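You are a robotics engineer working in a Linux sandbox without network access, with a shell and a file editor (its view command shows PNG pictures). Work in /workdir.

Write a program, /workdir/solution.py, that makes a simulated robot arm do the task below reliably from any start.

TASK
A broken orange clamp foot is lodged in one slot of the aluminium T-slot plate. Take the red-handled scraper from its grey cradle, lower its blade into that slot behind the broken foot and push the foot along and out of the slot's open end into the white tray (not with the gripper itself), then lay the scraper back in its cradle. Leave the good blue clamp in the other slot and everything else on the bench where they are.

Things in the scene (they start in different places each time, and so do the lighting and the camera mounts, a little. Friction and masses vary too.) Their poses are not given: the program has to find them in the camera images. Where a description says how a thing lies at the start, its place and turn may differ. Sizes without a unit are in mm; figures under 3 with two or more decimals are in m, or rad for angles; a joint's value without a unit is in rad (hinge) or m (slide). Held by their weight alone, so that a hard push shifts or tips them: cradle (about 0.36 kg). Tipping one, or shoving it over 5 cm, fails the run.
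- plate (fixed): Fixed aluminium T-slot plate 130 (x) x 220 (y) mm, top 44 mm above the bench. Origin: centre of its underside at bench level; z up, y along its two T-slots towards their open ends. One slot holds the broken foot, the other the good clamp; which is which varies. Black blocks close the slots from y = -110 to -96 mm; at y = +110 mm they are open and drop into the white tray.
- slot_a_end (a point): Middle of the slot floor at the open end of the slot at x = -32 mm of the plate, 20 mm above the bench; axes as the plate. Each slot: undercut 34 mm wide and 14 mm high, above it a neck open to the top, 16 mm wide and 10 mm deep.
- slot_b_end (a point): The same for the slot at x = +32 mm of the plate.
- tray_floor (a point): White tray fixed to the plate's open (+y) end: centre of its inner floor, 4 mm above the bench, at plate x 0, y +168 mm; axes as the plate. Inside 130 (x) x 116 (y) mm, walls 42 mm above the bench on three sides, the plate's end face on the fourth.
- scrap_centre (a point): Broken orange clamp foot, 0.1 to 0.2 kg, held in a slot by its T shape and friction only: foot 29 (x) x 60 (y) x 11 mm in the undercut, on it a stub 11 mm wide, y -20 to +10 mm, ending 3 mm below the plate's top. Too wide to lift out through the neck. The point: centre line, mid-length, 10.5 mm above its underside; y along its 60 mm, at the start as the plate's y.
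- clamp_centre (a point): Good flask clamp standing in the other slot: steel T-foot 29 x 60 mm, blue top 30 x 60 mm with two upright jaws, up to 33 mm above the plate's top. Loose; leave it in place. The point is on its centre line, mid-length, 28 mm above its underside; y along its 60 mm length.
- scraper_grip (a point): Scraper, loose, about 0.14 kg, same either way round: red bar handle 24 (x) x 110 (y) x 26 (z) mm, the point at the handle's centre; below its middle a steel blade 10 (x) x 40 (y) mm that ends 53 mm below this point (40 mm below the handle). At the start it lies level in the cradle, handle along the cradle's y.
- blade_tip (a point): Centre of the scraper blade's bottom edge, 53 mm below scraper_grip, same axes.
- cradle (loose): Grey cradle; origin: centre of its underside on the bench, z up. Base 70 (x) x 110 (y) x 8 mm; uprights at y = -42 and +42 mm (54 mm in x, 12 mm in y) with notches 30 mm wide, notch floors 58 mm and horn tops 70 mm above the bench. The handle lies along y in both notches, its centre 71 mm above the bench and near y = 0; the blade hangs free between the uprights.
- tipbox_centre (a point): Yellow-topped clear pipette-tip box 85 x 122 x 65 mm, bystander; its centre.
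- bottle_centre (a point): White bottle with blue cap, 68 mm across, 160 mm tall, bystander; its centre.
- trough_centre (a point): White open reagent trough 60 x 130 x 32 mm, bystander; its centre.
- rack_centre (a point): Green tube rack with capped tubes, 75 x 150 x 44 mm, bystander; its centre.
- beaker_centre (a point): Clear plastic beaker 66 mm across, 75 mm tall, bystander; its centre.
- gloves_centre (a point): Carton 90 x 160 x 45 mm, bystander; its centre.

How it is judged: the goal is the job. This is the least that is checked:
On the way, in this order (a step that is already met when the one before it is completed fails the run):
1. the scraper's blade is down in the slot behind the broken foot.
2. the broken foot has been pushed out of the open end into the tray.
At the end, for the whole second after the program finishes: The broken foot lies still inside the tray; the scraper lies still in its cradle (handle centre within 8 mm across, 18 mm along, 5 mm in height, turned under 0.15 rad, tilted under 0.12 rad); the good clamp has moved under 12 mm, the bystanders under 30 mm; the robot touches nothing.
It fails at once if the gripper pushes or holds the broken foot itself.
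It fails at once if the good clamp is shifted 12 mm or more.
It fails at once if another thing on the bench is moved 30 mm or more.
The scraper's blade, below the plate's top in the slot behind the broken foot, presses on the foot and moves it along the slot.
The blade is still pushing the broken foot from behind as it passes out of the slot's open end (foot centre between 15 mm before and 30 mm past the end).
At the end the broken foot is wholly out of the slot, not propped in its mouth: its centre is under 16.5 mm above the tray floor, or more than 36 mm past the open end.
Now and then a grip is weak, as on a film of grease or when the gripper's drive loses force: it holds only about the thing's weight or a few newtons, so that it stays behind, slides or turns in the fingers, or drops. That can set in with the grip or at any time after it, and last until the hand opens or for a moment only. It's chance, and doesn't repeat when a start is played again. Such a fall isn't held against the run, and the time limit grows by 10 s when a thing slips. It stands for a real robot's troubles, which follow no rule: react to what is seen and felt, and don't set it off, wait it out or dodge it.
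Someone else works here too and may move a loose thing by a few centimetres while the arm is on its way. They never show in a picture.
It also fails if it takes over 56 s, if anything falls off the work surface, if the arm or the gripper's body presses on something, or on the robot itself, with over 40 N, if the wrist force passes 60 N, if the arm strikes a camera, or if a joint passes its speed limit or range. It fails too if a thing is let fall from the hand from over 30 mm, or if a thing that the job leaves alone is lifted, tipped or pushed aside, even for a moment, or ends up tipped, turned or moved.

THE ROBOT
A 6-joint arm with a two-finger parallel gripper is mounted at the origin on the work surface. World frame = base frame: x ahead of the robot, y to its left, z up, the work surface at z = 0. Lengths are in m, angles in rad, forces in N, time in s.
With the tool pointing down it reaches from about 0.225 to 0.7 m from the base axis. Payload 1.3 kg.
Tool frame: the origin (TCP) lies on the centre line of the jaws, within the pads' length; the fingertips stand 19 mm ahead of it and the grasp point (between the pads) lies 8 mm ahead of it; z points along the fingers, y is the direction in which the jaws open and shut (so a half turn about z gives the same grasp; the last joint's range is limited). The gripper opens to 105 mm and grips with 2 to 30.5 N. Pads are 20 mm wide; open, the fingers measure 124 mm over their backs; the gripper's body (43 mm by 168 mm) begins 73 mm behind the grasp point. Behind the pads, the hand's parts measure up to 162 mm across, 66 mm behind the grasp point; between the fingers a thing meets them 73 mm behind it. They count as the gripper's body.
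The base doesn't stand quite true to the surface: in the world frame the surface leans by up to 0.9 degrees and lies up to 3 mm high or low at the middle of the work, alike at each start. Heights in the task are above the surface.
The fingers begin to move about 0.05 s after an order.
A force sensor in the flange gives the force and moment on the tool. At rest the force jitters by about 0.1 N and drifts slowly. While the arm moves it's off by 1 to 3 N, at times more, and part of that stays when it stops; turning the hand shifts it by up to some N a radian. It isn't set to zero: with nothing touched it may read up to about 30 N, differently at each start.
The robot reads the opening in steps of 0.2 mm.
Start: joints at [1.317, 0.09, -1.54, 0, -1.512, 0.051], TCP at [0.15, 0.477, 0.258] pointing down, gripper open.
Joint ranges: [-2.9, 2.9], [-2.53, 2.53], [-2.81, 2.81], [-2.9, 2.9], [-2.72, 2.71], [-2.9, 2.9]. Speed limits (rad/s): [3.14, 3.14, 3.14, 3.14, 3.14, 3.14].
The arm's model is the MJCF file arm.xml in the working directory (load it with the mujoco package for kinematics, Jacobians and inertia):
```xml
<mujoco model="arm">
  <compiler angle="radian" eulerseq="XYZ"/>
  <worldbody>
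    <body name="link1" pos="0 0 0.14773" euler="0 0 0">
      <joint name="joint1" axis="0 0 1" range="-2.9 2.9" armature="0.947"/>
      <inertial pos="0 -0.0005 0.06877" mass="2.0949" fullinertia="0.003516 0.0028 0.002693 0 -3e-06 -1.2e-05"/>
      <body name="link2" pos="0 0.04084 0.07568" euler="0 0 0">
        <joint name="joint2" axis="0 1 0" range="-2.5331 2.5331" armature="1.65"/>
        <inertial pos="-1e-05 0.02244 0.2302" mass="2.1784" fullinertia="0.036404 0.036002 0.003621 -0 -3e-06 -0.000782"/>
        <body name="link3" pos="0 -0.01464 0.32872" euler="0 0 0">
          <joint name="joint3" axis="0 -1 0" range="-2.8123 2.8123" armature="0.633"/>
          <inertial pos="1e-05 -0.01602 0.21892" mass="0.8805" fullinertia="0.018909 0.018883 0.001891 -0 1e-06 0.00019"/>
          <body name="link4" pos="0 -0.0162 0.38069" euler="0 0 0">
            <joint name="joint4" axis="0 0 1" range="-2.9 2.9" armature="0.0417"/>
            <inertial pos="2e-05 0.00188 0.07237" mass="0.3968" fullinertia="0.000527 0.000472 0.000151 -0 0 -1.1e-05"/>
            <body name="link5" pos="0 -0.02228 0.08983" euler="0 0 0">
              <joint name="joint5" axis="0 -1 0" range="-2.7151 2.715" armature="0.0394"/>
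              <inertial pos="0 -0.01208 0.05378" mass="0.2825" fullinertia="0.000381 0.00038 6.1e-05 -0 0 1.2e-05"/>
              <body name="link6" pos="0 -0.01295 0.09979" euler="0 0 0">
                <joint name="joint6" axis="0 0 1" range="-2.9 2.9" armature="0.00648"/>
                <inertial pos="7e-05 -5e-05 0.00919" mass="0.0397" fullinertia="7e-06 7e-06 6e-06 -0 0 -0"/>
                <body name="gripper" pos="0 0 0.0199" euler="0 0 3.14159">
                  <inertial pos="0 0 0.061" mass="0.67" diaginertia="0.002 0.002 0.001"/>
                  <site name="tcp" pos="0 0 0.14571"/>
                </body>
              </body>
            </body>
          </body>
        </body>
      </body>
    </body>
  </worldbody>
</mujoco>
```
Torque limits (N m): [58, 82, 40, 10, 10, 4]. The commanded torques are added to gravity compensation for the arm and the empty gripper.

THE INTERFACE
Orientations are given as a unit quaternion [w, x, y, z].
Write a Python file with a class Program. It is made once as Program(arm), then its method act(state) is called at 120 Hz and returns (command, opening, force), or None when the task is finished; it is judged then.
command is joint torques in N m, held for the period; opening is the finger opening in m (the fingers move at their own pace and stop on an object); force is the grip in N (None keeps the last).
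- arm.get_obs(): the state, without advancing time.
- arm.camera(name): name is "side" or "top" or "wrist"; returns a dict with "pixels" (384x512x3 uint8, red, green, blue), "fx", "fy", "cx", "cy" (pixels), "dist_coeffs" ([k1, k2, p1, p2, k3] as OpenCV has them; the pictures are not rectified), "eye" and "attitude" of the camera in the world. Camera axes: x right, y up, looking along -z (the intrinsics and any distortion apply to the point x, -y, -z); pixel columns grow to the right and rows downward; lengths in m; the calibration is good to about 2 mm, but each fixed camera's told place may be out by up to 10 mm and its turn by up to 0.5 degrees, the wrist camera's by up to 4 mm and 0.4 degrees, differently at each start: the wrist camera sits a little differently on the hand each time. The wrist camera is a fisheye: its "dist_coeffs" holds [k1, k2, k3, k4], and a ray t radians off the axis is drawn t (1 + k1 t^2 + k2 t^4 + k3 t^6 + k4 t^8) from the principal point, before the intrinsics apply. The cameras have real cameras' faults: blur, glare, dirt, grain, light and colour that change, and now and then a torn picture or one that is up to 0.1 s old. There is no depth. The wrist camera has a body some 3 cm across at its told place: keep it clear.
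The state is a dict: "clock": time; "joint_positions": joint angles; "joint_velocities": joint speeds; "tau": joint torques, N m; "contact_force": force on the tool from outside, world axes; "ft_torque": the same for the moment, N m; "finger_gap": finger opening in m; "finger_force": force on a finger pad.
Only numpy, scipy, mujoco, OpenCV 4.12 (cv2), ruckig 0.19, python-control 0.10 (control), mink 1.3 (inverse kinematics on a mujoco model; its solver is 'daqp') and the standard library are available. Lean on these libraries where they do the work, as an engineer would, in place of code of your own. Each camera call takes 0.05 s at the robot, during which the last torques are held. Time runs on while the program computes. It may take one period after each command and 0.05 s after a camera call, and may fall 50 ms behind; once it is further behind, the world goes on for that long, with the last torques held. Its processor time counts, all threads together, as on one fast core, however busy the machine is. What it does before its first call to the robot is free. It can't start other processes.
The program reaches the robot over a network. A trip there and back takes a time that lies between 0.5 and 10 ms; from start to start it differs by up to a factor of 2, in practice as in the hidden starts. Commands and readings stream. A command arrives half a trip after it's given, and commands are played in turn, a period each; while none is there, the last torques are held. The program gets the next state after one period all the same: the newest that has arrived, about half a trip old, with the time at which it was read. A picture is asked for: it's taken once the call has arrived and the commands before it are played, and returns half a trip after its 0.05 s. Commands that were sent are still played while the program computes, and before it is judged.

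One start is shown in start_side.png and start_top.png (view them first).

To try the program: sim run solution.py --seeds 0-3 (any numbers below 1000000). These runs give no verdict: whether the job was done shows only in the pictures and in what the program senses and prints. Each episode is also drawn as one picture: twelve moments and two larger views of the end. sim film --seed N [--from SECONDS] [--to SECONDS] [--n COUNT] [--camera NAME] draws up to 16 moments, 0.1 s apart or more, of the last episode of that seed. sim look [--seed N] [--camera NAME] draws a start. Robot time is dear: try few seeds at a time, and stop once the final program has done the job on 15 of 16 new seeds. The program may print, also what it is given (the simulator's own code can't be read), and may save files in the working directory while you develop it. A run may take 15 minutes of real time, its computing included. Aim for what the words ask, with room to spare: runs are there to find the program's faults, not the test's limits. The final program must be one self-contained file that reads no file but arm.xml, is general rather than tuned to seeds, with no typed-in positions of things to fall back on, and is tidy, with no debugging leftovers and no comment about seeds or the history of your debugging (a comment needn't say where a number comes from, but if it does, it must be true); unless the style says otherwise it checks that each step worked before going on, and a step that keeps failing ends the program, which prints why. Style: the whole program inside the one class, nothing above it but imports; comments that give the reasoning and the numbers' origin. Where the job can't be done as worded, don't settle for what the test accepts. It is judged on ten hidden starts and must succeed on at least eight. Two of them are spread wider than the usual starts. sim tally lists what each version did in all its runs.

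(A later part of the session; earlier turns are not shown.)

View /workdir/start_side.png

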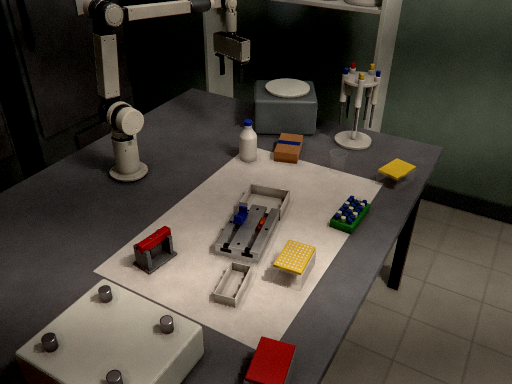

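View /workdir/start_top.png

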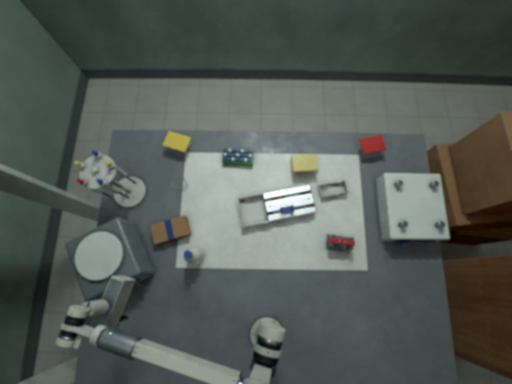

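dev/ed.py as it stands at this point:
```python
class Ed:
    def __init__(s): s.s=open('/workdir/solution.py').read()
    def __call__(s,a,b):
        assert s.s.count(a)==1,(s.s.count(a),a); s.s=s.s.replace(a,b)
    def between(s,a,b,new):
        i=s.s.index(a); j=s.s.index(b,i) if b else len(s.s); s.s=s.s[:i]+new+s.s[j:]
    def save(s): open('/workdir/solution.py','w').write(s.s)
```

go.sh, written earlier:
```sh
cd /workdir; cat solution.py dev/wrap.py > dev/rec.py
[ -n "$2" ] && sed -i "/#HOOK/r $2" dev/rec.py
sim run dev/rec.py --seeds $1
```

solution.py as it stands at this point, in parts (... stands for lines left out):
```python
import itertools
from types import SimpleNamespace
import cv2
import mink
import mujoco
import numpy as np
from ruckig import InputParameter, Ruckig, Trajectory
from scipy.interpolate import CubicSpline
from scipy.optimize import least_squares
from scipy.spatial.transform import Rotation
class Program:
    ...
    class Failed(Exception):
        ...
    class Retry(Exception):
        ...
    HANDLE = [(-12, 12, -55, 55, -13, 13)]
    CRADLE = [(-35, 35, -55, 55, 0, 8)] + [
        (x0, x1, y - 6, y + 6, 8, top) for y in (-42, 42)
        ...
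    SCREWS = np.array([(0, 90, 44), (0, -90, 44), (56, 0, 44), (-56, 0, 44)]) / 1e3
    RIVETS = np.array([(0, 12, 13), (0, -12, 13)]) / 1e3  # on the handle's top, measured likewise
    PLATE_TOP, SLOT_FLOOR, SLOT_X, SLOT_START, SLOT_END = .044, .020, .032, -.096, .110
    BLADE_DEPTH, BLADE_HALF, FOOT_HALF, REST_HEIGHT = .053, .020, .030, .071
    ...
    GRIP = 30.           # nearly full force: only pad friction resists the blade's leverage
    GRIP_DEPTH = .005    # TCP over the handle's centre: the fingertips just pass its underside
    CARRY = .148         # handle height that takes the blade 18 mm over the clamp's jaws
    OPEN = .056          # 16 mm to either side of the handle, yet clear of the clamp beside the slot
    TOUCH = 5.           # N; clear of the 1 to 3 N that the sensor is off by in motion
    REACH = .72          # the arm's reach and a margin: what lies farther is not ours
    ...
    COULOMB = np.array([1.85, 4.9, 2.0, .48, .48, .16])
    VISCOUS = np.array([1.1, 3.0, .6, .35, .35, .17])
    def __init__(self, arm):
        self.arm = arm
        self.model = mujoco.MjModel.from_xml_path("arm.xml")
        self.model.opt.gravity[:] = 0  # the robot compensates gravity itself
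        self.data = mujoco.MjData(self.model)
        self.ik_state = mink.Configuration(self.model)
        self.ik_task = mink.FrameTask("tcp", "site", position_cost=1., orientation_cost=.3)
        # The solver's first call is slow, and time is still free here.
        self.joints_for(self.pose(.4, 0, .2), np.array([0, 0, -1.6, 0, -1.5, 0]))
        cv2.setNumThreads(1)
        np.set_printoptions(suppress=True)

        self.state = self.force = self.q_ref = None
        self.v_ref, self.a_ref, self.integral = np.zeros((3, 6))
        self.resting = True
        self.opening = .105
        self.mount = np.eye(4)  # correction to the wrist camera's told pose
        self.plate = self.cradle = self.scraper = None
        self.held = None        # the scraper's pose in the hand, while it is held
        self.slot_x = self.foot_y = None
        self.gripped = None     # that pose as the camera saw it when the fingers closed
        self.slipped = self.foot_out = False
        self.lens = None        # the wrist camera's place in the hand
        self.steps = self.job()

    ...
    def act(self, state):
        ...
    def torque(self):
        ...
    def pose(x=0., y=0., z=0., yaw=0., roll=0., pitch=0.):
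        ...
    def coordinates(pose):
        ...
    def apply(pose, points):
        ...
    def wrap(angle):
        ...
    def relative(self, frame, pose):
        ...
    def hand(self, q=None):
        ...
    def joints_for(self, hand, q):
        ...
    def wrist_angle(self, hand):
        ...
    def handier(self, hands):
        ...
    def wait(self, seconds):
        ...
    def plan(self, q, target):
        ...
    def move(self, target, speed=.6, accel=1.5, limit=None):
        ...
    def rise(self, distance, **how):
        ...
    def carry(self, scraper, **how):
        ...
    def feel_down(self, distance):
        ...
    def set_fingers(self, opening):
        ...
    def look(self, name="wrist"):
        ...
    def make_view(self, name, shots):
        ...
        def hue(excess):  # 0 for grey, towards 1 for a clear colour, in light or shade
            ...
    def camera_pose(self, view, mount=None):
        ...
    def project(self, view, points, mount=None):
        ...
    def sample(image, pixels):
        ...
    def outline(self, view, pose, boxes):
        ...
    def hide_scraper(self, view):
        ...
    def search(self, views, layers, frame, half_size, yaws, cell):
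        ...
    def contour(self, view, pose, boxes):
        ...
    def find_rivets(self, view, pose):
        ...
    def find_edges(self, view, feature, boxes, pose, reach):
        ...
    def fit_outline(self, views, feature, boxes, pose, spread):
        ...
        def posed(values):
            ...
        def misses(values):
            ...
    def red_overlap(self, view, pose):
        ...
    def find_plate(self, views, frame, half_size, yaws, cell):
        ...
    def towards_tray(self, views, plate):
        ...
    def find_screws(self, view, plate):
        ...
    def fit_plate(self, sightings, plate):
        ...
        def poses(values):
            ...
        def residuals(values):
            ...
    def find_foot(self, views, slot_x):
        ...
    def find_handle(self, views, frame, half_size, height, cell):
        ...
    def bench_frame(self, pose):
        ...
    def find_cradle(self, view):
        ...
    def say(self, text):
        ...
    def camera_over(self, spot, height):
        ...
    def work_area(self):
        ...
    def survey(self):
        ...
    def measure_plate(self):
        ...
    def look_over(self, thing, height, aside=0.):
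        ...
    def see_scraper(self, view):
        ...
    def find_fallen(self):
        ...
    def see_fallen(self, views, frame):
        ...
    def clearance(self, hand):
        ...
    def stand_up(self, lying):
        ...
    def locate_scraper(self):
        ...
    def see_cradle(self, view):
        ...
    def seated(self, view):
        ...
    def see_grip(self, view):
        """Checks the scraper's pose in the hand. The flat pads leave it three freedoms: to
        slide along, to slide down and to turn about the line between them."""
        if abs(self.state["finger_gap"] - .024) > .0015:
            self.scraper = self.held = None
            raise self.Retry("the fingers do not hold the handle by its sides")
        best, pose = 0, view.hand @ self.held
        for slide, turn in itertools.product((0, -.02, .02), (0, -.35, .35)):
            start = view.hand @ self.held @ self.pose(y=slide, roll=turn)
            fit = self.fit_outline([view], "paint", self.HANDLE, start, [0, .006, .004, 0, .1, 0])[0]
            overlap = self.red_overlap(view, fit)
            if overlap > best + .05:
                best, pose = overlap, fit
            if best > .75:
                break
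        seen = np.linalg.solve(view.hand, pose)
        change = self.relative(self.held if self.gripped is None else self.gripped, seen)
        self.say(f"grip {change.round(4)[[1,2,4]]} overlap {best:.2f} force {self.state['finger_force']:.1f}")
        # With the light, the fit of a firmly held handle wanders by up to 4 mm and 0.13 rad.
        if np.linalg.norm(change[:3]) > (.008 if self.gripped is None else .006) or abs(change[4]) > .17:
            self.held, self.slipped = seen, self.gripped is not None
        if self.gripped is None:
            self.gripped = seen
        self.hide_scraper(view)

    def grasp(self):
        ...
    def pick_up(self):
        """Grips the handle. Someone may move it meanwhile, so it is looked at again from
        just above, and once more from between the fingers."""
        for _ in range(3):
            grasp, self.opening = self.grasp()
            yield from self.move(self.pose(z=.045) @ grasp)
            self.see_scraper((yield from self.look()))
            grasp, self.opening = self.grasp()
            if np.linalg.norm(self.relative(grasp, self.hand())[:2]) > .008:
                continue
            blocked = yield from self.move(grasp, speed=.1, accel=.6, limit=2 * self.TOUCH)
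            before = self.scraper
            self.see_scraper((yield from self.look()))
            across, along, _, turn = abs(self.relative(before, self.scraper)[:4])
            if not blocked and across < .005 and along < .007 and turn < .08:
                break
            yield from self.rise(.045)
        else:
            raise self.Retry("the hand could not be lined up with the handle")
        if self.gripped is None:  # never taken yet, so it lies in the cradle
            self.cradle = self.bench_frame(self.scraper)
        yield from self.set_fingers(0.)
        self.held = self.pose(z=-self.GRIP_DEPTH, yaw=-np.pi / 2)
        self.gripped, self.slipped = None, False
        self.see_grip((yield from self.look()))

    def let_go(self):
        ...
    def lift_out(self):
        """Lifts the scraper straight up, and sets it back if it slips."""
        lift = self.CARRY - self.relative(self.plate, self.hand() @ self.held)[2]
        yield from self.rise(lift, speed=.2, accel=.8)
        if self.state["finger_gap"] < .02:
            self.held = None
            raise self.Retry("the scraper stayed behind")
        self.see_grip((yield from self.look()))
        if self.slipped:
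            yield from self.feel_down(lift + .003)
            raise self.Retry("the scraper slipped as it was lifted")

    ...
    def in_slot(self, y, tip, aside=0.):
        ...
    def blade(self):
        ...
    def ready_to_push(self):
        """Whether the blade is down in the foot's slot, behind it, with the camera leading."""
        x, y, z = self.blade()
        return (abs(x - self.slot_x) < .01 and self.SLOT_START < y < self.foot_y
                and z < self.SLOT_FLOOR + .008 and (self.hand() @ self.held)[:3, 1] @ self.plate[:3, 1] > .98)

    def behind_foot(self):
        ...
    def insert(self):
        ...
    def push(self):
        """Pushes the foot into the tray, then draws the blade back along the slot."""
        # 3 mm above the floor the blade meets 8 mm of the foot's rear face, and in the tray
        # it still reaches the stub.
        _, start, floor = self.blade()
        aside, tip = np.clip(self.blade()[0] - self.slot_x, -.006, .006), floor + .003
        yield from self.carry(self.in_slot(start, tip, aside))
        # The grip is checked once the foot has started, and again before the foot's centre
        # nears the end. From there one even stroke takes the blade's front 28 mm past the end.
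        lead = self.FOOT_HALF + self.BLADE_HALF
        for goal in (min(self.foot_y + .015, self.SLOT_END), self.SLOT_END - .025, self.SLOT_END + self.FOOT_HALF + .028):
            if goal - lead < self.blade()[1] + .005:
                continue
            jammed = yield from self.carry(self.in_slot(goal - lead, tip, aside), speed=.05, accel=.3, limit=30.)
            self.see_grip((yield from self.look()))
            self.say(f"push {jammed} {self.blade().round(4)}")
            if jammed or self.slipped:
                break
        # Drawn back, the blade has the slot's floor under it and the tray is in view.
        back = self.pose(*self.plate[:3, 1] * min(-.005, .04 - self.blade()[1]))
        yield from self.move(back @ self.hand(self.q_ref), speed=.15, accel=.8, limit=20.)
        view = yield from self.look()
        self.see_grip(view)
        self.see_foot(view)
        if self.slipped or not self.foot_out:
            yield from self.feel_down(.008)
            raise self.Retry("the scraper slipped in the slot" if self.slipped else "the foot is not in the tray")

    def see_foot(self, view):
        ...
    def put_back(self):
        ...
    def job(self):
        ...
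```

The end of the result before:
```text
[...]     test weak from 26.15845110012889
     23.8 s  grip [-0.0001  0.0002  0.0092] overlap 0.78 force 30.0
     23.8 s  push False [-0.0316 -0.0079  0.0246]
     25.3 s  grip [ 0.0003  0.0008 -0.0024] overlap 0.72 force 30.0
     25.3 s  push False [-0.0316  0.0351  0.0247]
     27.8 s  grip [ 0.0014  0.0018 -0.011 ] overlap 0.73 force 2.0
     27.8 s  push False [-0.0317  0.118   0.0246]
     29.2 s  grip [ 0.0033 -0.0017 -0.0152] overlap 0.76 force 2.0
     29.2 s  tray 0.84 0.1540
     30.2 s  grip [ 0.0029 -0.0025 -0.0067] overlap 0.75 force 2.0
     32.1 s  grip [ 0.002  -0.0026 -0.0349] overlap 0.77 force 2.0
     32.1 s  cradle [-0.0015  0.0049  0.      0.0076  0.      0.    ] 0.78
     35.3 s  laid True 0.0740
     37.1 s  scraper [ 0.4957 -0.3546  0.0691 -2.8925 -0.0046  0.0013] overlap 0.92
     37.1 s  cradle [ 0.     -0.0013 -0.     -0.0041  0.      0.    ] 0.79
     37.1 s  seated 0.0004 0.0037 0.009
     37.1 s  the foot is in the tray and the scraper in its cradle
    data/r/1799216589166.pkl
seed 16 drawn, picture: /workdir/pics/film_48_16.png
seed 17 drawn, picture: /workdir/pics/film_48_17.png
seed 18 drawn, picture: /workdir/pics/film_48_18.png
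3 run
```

```bash
cd /workdir; python - <<'E'
import sys; sys.path.insert(0,'dev')
from ed import Ed
R=Ed()
R("""        seen = np.linalg.solve(view.hand, pose)
""","""        if best < .5:
            self.scraper = self.held = None
            raise self.Retry("the handle does not show between the fingers")
        seen = np.linalg.solve(view.hand, pose)
""")
R("""        if self.gripped is None:
            self.gripped = seen
""","""        if self.state["finger_force"] < self.GRIP / 3:
            self.slipped = True
        if self.gripped is None:
            self.gripped = seen
""")
R("""        lift = self.CARRY""","""        self.pushing = False
        lift = self.CARRY""")
R("self.SLOT_START < y < self.foot_y\n","(self.pushing or self.SLOT_START < y < self.foot_y)\n")
R("""        _, start, floor = self.blade()
        aside, tip = np.clip(self.blade()[0] - self.slot_x, -.006, .006), floor + .003
""","""        self.pushing = True
        x, start, floor = self.blade()
        aside, tip = x - self.slot_x, floor + .003
""")
R("self.slipped = self.foot_out = False","self.slipped = self.pushing = self.foot_out = False")
R.save()
E
cat > dev/hook_weak.py <<'E'
    def push(s):
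        if not hasattr(s,'_weak'): s._weak=s.state['clock']+np.random.default_rng().uniform(.3,4.); print('test slack from',s._weak)
        yield from super().push()
    def torque(s):
        if s.state['clock']>getattr(s,'_weak',1e9):
            if s.opening>.03: s._weak=1e9
            else: s.opening=.0244
        return super().torque()
E
cat > dev/hook_back.py <<'E'
    def put_back(s):
        s._armed=True
        yield from super().put_back()
    def torque(s):
        if getattr(s,'_armed',0) and not hasattr(s,'_drop') and np.linalg.norm((s.hand()-s.cradle)[:2,3])<.125: s._drop=s.state['clock']; print('test drop',s._drop)
        t=s.state['clock']-getattr(s,'_drop',1e9)
        if 0<t<.25: s.opening=.03
        elif .25<=t<.6 and s.opening==.03: s.opening=0.
        return super().torque()
E
F='grep -v -e "s  grip" -e drawn -e peaks -e printed'
bash dev/go.sh 19-21 dev/hook_weak.py | eval $F;  bash dev/go.sh 14 dev/hook_drop.py | eval $F; bash dev/go.sh 12,22 dev/hook_back.py | eval $F
```

```text
seed 19: ran (43.19 s, 1.72 s of it while the program computed)
      5.7 s  plate [ 0.5765 -0.0434 -0.0014 -0.2252  0.0046  0.0012] mount [ 0.0026 -0.001  -0.0022  0.0004 -0.0012  0.0019] foot -0.032 0.0310 0.84 8/8
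      7.2 s  scraper [ 0.5624 -0.3402  0.0682 -0.074   0.0047  0.0005] overlap 0.91
      8.1 s  scraper [ 0.562  -0.3396  0.0682 -0.073   0.0047  0.0005] overlap 0.87
      9.2 s  scraper [ 0.5619 -0.3393  0.0682 -0.0753  0.0047  0.0005] overlap 0.83
      9.6 s  grip [ 0.002   0.0022 -0.0153] overlap 0.80 force 30.0
     10.7 s  grip [-0.0004 -0.0009  0.0137] overlap 0.80 force 30.0
     12.2 s  grip [-0.001  -0.0016  0.0301] overlap 0.71 force 30.0
     12.2 s  foot 0.0320 0.62
     14.8 s  insert True [-0.0317 -0.0312  0.0209]
    test slack from 16.816768689802434
     16.1 s  grip [-0.0018 -0.0027  0.0281] overlap 0.71 force 30.0
     16.1 s  push False [-0.0315 -0.0041  0.024 ]
     17.7 s  grip [-0.0229 -0.0036 -0.0393] overlap 0.80 force 0.0
     17.7 s  push False [-0.0314  0.0112  0.023 ]
     18.3 s  grip [-0.019  -0.0028 -0.0924] overlap 0.73 force 0.0
     18.3 s  tray 0.11 0.1000
     19.1 s  trying again: the scraper slipped in the slot
     20.9 s  scraper [ 0.5488 -0.0239  0.0697 -0.2416  0.0046  0.0012] overlap 0.84
     21.9 s  scraper [ 0.5477 -0.0248  0.0697 -0.237   0.0046  0.0012] overlap 0.76
     22.9 s  scraper [ 0.5473 -0.0249  0.0697 -0.2403  0.0046  0.0012] overlap 0.72
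     23.4 s  grip [0.0013 0.0003 0.0043] overlap 0.71 force 30.0
     24.9 s  grip [-0.0001  0.0003 -0.0189] overlap 0.69 force 30.0
     24.9 s  push False [-0.0316  0.0328  0.0233]
     27.5 s  grip [ 0.0171 -0.0023 -0.505 ] overlap 0.78 force 30.0
     27.5 s  push False [-0.0318  0.1108  0.0279]
     28.7 s  grip [ 0.0001  0.0002 -0.013 ] overlap 0.78 force 30.0
     28.7 s  tray 0.85 0.1580
     29.2 s  trying again: the scraper slipped in the slot
     30.9 s  scraper [ 0.5559  0.0099  0.0699 -0.2369  0.0046  0.0012] overlap 0.76
     31.8 s  scraper [ 0.5549  0.0096  0.0699 -0.232   0.0046  0.0012] overlap 0.80
     32.9 s  scraper [ 0.5545  0.0093  0.0699 -0.2364  0.0046  0.0012] overlap 0.74
     33.4 s  grip [0.0013 0.0003 0.0185] overlap 0.73 force 30.0
     34.6 s  grip [ 0.0001  0.0006 -0.0067] overlap 0.74 force 30.0
     36.6 s  grip [-0.0002 -0.0004 -0.0107] overlap 0.88 force 30.0
     36.6 s  cradle [-0.0006 -0.0089  0.      0.0001  0.     -0.    ] 0.65
     39.9 s  laid True 0.0703
     41.7 s  scraper [ 0.5625 -0.3324  0.0683  3.0622 -0.0047 -0.0005] overlap 0.92
     41.7 s  cradle [ 0.      0.0123  0.     -0.0008  0.      0.    ] 0.87
     41.7 s  seated 0.0002 0.0105 0.004
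     41.7 s  the foot is in the tray and the scraper in its cradle
    data/r/1799216680970.pkl
seed 20: ran (38.22 s, 0.47 s of it while the program computed)
      5.7 s  plate [ 0.6357 -0.0715 -0.001   0.0137 -0.0002  0.0021] mount [ 0.0009 -0.0003 -0.0015  0.0003  0.0013  0.0013] foot -0.032 0.0020 0.91 8/8
      7.6 s  scraper [ 0.4249 -0.3526  0.0705  0.3175  0.0005  0.0021] overlap 0.87
      8.6 s  scraper [ 0.4248 -0.3532  0.0705  0.3187  0.0005  0.0021] overlap 0.90
      9.7 s  scraper [ 0.4244 -0.3538  0.0705  0.3113  0.0005  0.0021] overlap 0.91
     10.2 s  grip [-0.003  -0.0065  0.0103] overlap 0.95 force 30.0
     11.3 s  grip [ 0.     -0.     -0.0159] overlap 0.97 force 30.0
     13.1 s  grip [ 0.0012  0.0017 -0.0189] overlap 0.85 force 30.0
     13.1 s  foot 0.0010 0.89
     15.4 s  insert True [-0.0318 -0.0602  0.0232]
    test slack from 16.50808880881779
     16.7 s  grip [ 0.0008 -0.0003  0.014 ] overlap 0.83 force 0.0
     16.7 s  push False [-0.0324 -0.0331  0.0263]
     17.3 s  grip [ 0.0056 -0.0007  0.0122] overlap 0.83 force 0.0
     17.3 s  tray 0.00 0.1940
     18.0 s  trying again: the scraper slipped in the slot
     19.8 s  scraper [ 0.6038 -0.1075  0.07    0.0098 -0.0002  0.0021] overlap 0.91
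     20.7 s  scraper [ 0.6033 -0.1078  0.07    0.0141 -0.0002  0.0021] overlap 0.88
     21.8 s  scraper [ 0.6034 -0.1082  0.07    0.0116 -0.0002  0.0021] overlap 0.84
     22.3 s  grip [ 0.0001 -0.0015  0.0202] overlap 0.86 force 30.0
     23.6 s  grip [-0.0004 -0.0005 -0.009 ] overlap 0.86 force 30.0
     23.6 s  push False [-0.0325 -0.0131  0.0232]
     25.1 s  grip [-0.0002 -0.0001 -0.0088] overlap 0.85 force 30.0
     25.1 s  push False [-0.0321  0.0348  0.0232]
     27.4 s  grip [0.0005 0.0009 0.0028] overlap 0.89 force 30.0
     27.4 s  push False [-0.032   0.1176  0.0234]
     28.6 s  grip [-0.0005 -0.0004 -0.0095] overlap 0.84 force 30.0
     28.6 s  tray 0.95 0.1560
     29.7 s  grip [-0.0003 -0.0001 -0.0069] overlap 0.84 force 30.0
     31.5 s  grip [-0.001 -0.001 -0.004] overlap 0.94 force 30.0
     31.5 s  cradle [-0.0021 -0.0053  0.     -0.0012  0.      0.    ] 0.84
     34.9 s  laid True 0.0684
     36.6 s  scraper [ 0.4241 -0.3493  0.0705 -2.8391 -0.0004 -0.0021] overlap 0.87
     36.6 s  cradle [-0.0008  0.0004  0.      0.0041  0.      0.    ] 0.77
     36.6 s  seated 0.0004 0.0004 0.010
     36.6 s  the foot is in the tray and the scraper in its cradle
    data/r/1799216674993.pkl
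seed 21: ran (40.92 s, 0.76 s of it while the program computed)
      5.9 s  plate [ 0.5658  0.0783 -0.0007 -0.2033  0.0115  0.0011] mount [ 0.0008  0.0005 -0.0009 -0.0001 -0.0016 -0.    ] foot -0.032 0.0430 0.88 8/8
      7.6 s  scraper [ 0.4251 -0.3695  0.0649  2.8599 -0.0114 -0.002 ] overlap 0.85
      8.6 s  scraper [ 0.4245 -0.37    0.0649  2.8589 -0.0114 -0.002 ] overlap 0.91
      9.6 s  scraper [ 0.4249 -0.3705  0.0649  2.8631 -0.0114 -0.002 ] overlap 0.95
     10.1 s  grip [-0.0012 -0.0014 -0.0124] overlap 0.96 force 30.0
     11.2 s  grip [0.0014 0.0018 0.0266] overlap 0.94 force 30.0
     13.0 s  grip [ 0.0002  0.0014 -0.0398] overlap 0.97 force 30.0
     13.0 s  foot 0.0430 0.88
     15.5 s  insert True [-0.0317 -0.0194  0.0189]
    test slack from 18.478338664279786
     16.7 s  grip [0.0023 0.0036 0.0318] overlap 0.95 force 30.0
     16.7 s  push False [-0.0316  0.008   0.0219]
     17.9 s  grip [0.0024 0.0036 0.0378] overlap 0.94 force 30.0
     17.9 s  push False [-0.0316  0.0351  0.0219]
     20.1 s  trying again: the handle does not show between the fingers
     24.5 s  fallen [-0.0322  0.0553  0.0739 -0.0047 -0.0765 -0.    ] overlap 0.93 rivets 4 blade [1.4  1.69]
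     25.6 s  scraper [0.5449 0.138  0.0738 2.9319 0.065  0.0001] overlap 0.92
     26.6 s  scraper [ 0.5453  0.1383  0.074   2.949   0.0649 -0.0042] overlap 0.86
     27.6 s  scraper [ 0.5455  0.1381  0.074   2.9716  0.0648 -0.0056] overlap 0.91
     28.1 s  grip [0.0012 0.0003 0.0128] overlap 0.94 force 30.0
     30.2 s  grip [-0.0007 -0.0008 -0.0152] overlap 0.96 force 30.0
     30.2 s  push False [-0.0317  0.1179  0.0232]
     31.4 s  grip [-0.0002 -0.0002 -0.0013] overlap 0.95 force 30.0
     31.4 s  tray 0.93 0.1560
     32.4 s  grip [-0.0034 -0.0033 -0.0987] overlap 0.93 force 30.0
     34.3 s  grip [-0.0004 -0.0004  0.0044] overlap 0.78 force 30.0
     34.3 s  cradle [-0.0001  0.0071  0.      0.0091  0.      0.    ] 0.90
     37.6 s  laid True 0.0728
     39.4 s  scraper [ 0.4225 -0.3786  0.0648  2.8588 -0.0114 -0.002 ] overlap 0.87
     39.4 s  cradle [-0.0001 -0.0004  0.     -0.0066  0.      0.    ] 0.81
     39.4 s  seated 0.0001 0.0017 0.006
     39.4 s  the foot is in the tray and the scraper in its cradle
    data/r/1799216676674.pkl
3 run
seed 14: ran (55.08 s, 0.86 s of it while the program computed)
      5.8 s  plate [ 0.5076  0.0974 -0.0008  0.1803  0.006  -0.0018] mount [ 0.0002 -0.0018 -0.0016  0.0002  0.001   0.0008] foot -0.032 0.0230 0.92 7/7
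      7.3 s  scraper [ 0.4189 -0.2711  0.0678  2.8744 -0.0062 -0.001 ] overlap 0.88
      8.2 s  scraper [ 0.4188 -0.2709  0.0678  2.8628 -0.0062 -0.001 ] overlap 0.89
      9.3 s  scraper [ 0.4195 -0.2709  0.0678  2.8701 -0.0062 -0.001 ] overlap 0.92
      9.8 s  grip [-0.0021 -0.0053  0.0364] overlap 0.95 force 30.0
     10.8 s  grip [0.0003 0.0002 0.0132] overlap 0.96 force 30.0
    test drop 11.4167
     12.4 s  trying again: the fingers do not hold the handle by its sides
     16.3 s  fallen [-0.0192 -0.183   0.0076  0.4057 -0.0131  0.    ] overlap 0.88 rivets 0 blade [0.72 2.53]
     17.9 s  cradle [ 0.0017  0.0082 -0.     -0.0046  0.      0.    ] 0.92
     17.9 s  options [array([0.0084, 0.0088]), array([0.0076, 0.0088]), array([0.0099, 0.0088])]
     22.3 s  surface -0.0033
     22.7 s  gap 0.0397
     28.1 s  notch -0.0051
     31.4 s  scraper [ 0.4183 -0.2797  0.0678  2.8672 -0.0062 -0.001 ] overlap 0.85
     32.4 s  scraper [ 0.4183 -0.2793  0.0678  2.885  -0.0062 -0.0009] overlap 0.92
     33.5 s  scraper [ 0.4188 -0.2797  0.0678  2.8743 -0.0062 -0.001 ] overlap 0.96
     34.0 s  grip [-0.0027 -0.0054  0.0233] overlap 0.94 force 29.8
     35.1 s  grip [-0.0006 -0.0006 -0.0257] overlap 0.97 force 29.8
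     36.7 s  grip [-0.0015 -0.0003 -0.0855] overlap 0.96 force 29.8
     36.7 s  foot 0.0240 0.91
     39.1 s  insert True [-0.0318 -0.0393  0.0209]
     40.3 s  grip [ 0.0013  0.0028 -0.0282] overlap 0.95 force 29.8
     40.3 s  push False [-0.0314 -0.012   0.0239]
     41.9 s  grip [ 0.0015  0.0029 -0.0222] overlap 0.92 force 29.8
     41.9 s  push False [-0.0316  0.035   0.024 ]
     44.2 s  grip [ 0.0006  0.002  -0.0472] overlap 0.93 force 29.9
     44.2 s  push False [-0.0318  0.1181  0.0239]
     45.4 s  grip [ 0.0019  0.0032 -0.0087] overlap 0.96 force 29.9
     45.4 s  tray 0.93 0.1560
     46.4 s  grip [-0.0002  0.0011 -0.0518] overlap 0.91 force 29.9
     48.5 s  grip [ 0.001   0.0022 -0.0173] overlap 0.90 force 29.9
     48.5 s  cradle [ 0.0004 -0.0004  0.      0.0023  0.      0.    ] 0.87
     51.7 s  laid True 0.0712
     53.5 s  scraper [ 0.4165 -0.2787  0.0678  2.8658 -0.0062 -0.001 ] overlap 0.87
     53.5 s  cradle [-0.0003  0.0004 -0.     -0.0039  0.      0.    ] 0.76
     53.5 s  seated 0.0002 0.0001 0.001
     53.5 s  the foot is in the tray and the scraper in its cradle
    data/r/1799216737438.pkl
1 run
seed 12: ran (54.46 s, 0.75 s of it while the program computed)
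      5.9 s  plate [ 0.5549  0.1042 -0.0001 -0.1616  0.0081 -0.0058] mount [ 0.0014  0.0004 -0.      0.0002 -0.0005  0.001 ] foot 0.032 0.0370 0.92 8/8
      7.5 s  scraper [ 0.5351 -0.3086  0.0678 -0.0298  0.0073 -0.0068] overlap 0.90
      8.4 s  scraper [ 0.5349 -0.3086  0.0678 -0.0332  0.0073 -0.0068] overlap 0.90
      9.5 s  scraper [ 0.5347 -0.3085  0.0678 -0.0455  0.0074 -0.0067] overlap 0.87
     10.0 s  grip [-0.0008 -0.0012 -0.0459] overlap 0.90 force 30.0
     11.1 s  grip [ 0.0003 -0.0001  0.0221] overlap 0.87 force 30.0
     12.8 s  grip [ 0.0006 -0.      0.0521] overlap 0.83 force 30.0
     12.8 s  foot 0.0390 0.93
     15.2 s  insert True [ 0.0321 -0.0253  0.0204]
     16.4 s  grip [0.0014 0.0011 0.0682] overlap 0.89 force 30.0
     16.4 s  push False [0.0322 0.0017 0.0234]
     17.7 s  grip [0.0013 0.0008 0.0693] overlap 0.89 force 30.0
     17.7 s  push False [0.0323 0.0348 0.0234]
     20.0 s  grip [ 0.0004 -0.0003  0.0421] overlap 0.91 force 30.0
     20.0 s  push False [0.032  0.1181 0.0233]
     21.1 s  grip [0.0009 0.0005 0.0571] overlap 0.88 force 30.0
     21.1 s  tray 0.92 0.1560
     22.2 s  grip [ 0.0004 -0.0001  0.0469] overlap 0.85 force 30.0
    test drop 23.5917
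     24.1 s  trying again: the fingers do not hold the handle by its sides
     27.9 s  fallen [ 0.055  -0.2445  0.051   0.1267 -0.811   0.0801] overlap 0.75 rivets 3 blade [0.67 0.61]
     29.1 s  scraper [ 0.5697 -0.1459  0.0487  3.1006  0.8036 -0.0007] overlap 0.80
     30.2 s  scraper [ 0.5699 -0.1447  0.0475  3.1098  0.8036 -0.0073] overlap 0.78
     30.7 s  scraper [ 0.5697 -0.1447  0.0476  3.115   0.8036 -0.0111] overlap 0.79
     31.2 s  scraper [ 0.5698 -0.1446  0.0474  3.1178  0.8036 -0.0131] overlap 0.80
     31.2 s  trying again: the hand could not be lined up with the handle
     32.9 s  scraper [ 0.5692 -0.1463  0.0398  3.1099  0.8027 -0.0376] overlap 0.84
     34.1 s  scraper [ 0.5704 -0.1462  0.0396  3.1184  0.8024 -0.0436] overlap 0.83
     34.6 s  scraper [ 0.5705 -0.1461  0.0395  3.1108  0.8027 -0.0382] overlap 0.82
     35.0 s  scraper [ 0.5704 -0.1461  0.0395  3.1126  0.8026 -0.0395] overlap 0.83
     35.0 s  trying again: the hand could not be lined up with the handle
     36.8 s  scraper [ 0.5689 -0.1469  0.0343  3.1056  0.8011 -0.0646] overlap 0.85
     38.0 s  scraper [ 0.5707 -0.1471  0.0343  3.1203  0.8004 -0.0751] overlap 0.81
     38.5 s  scraper [ 0.5703 -0.1471  0.0344  3.1164  0.8006 -0.0723] overlap 0.82
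     38.9 s  scraper [ 0.5703 -0.1471  0.0344  3.124   0.8002 -0.0778] overlap 0.83
     38.9 s  trying again: the hand could not be lined up with the handle
     40.7 s  scraper [ 0.5688 -0.1482  0.0296  3.1032  0.7987 -0.0929] overlap 0.86
     41.9 s  scraper [ 0.572  -0.17    0.0269  3.1099  0.7982 -0.0977] overlap 0.79
     42.7 s  scraper [ 0.5718 -0.1627  0.0195  3.0738  0.8004 -0.0718] overlap 0.86
     43.4 s  scraper [ 0.5718 -0.167   0.0239  3.113   0.798  -0.0999] overlap 0.79
     43.4 s  trying again: the hand could not be lined up with the handle
     45.3 s  scraper [ 0.5687 -0.1479  0.0169  3.1076  0.7949 -0.126 ] overlap 0.88
     46.4 s  scraper [ 0.5718 -0.1742  0.0127  3.1107  0.7946 -0.1282] overlap 0.85
     47.2 s  scraper [ 0.5714 -0.1622  0.0007  3.0883  0.7965 -0.1122] overlap 0.82
     47.9 s  scraper [ 0.5723 -0.1745 -0.0118  3.1128  0.7899 -0.1595] overlap 0.74
     47.9 s  trying again: the hand could not be lined up with the handle
     49.7 s  scraper [ 0.5682 -0.1481 -0.0134  3.1106  0.7848 -0.1876] overlap 0.84
     50.9 s  scraper [ 0.5693 -0.1527 -0.0092  3.1176  0.7838 -0.1926] overlap 0.61
     51.5 s  scraper [ 0.5674 -0.1824 -0.0202  3.0949  0.7627 -0.2764] overlap 0.66
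     52.2 s  scraper [ 0.5653 -0.178  -0.0234  3.1221  0.7569 -0.2951] overlap 0.71
     52.2 s  trying again: the hand could not be lined up with the handle
    Giving up at 53.2 s: too many tries went wrong
    data/r/1799216800967.pkl
seed 22: ran (28.65 s, 0.23 s of it while the program computed)
      5.7 s  plate [ 0.6583 -0.0164 -0.0018  0.0792  0.0095 -0.0011] mount [ 0.0008 -0.0013 -0.0029  0.0002 -0.0008  0.0006] foot -0.032 0.0440 0.87 7/7
      7.0 s  scraper [ 0.5944 -0.2548  0.0669  3.0625 -0.0095 -0.0004] overlap 0.91
      8.0 s  scraper [ 0.5945 -0.2555  0.0669  3.0658 -0.0095 -0.0004] overlap 0.90
      9.1 s  scraper [ 0.595  -0.2557  0.0669  3.0563 -0.0095 -0.0005] overlap 0.95
      9.5 s  grip [-0.0027 -0.0032 -0.025 ] overlap 0.95 force 30.0
     10.6 s  grip [0.0004 0.0003 0.0126] overlap 0.97 force 30.0
     12.0 s  grip [0.0006 0.0011 0.0018] overlap 0.96 force 30.0
     12.0 s  foot 0.0450 0.88
     14.4 s  insert True [-0.0318 -0.0184  0.02  ]
     15.7 s  grip [0.0015 0.0019 0.0424] overlap 0.96 force 30.0
     15.7 s  push False [-0.0321  0.0089  0.0229]
     16.8 s  grip [0.0014 0.0017 0.0495] overlap 0.96 force 30.0
     16.8 s  push False [-0.0321  0.0349  0.0229]
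     19.1 s  grip [0.0012 0.0017 0.0237] overlap 0.95 force 30.0
     19.1 s  push False [-0.0317  0.118   0.0231]
     20.2 s  grip [0.0012 0.0016 0.0429] overlap 0.95 force 30.0
     20.2 s  tray 0.94 0.1560
     21.3 s  grip [-0.0003  0.0001 -0.0179] overlap 0.97 force 30.0
    test drop 22.775
     23.4 s  trying again: the fingers do not hold the handle by its sides
     27.1 s  fallen [-0.0205 -0.1519  0.033   0.0269  0.5697 -0.    ] overlap 0.85 rivets 0 blade [1.5 2. ]
    Giving up at 27.1 s: the scraper fell on its side against something, where it cannot be taken
    data/r/1799216774698.pkl
2 run
```

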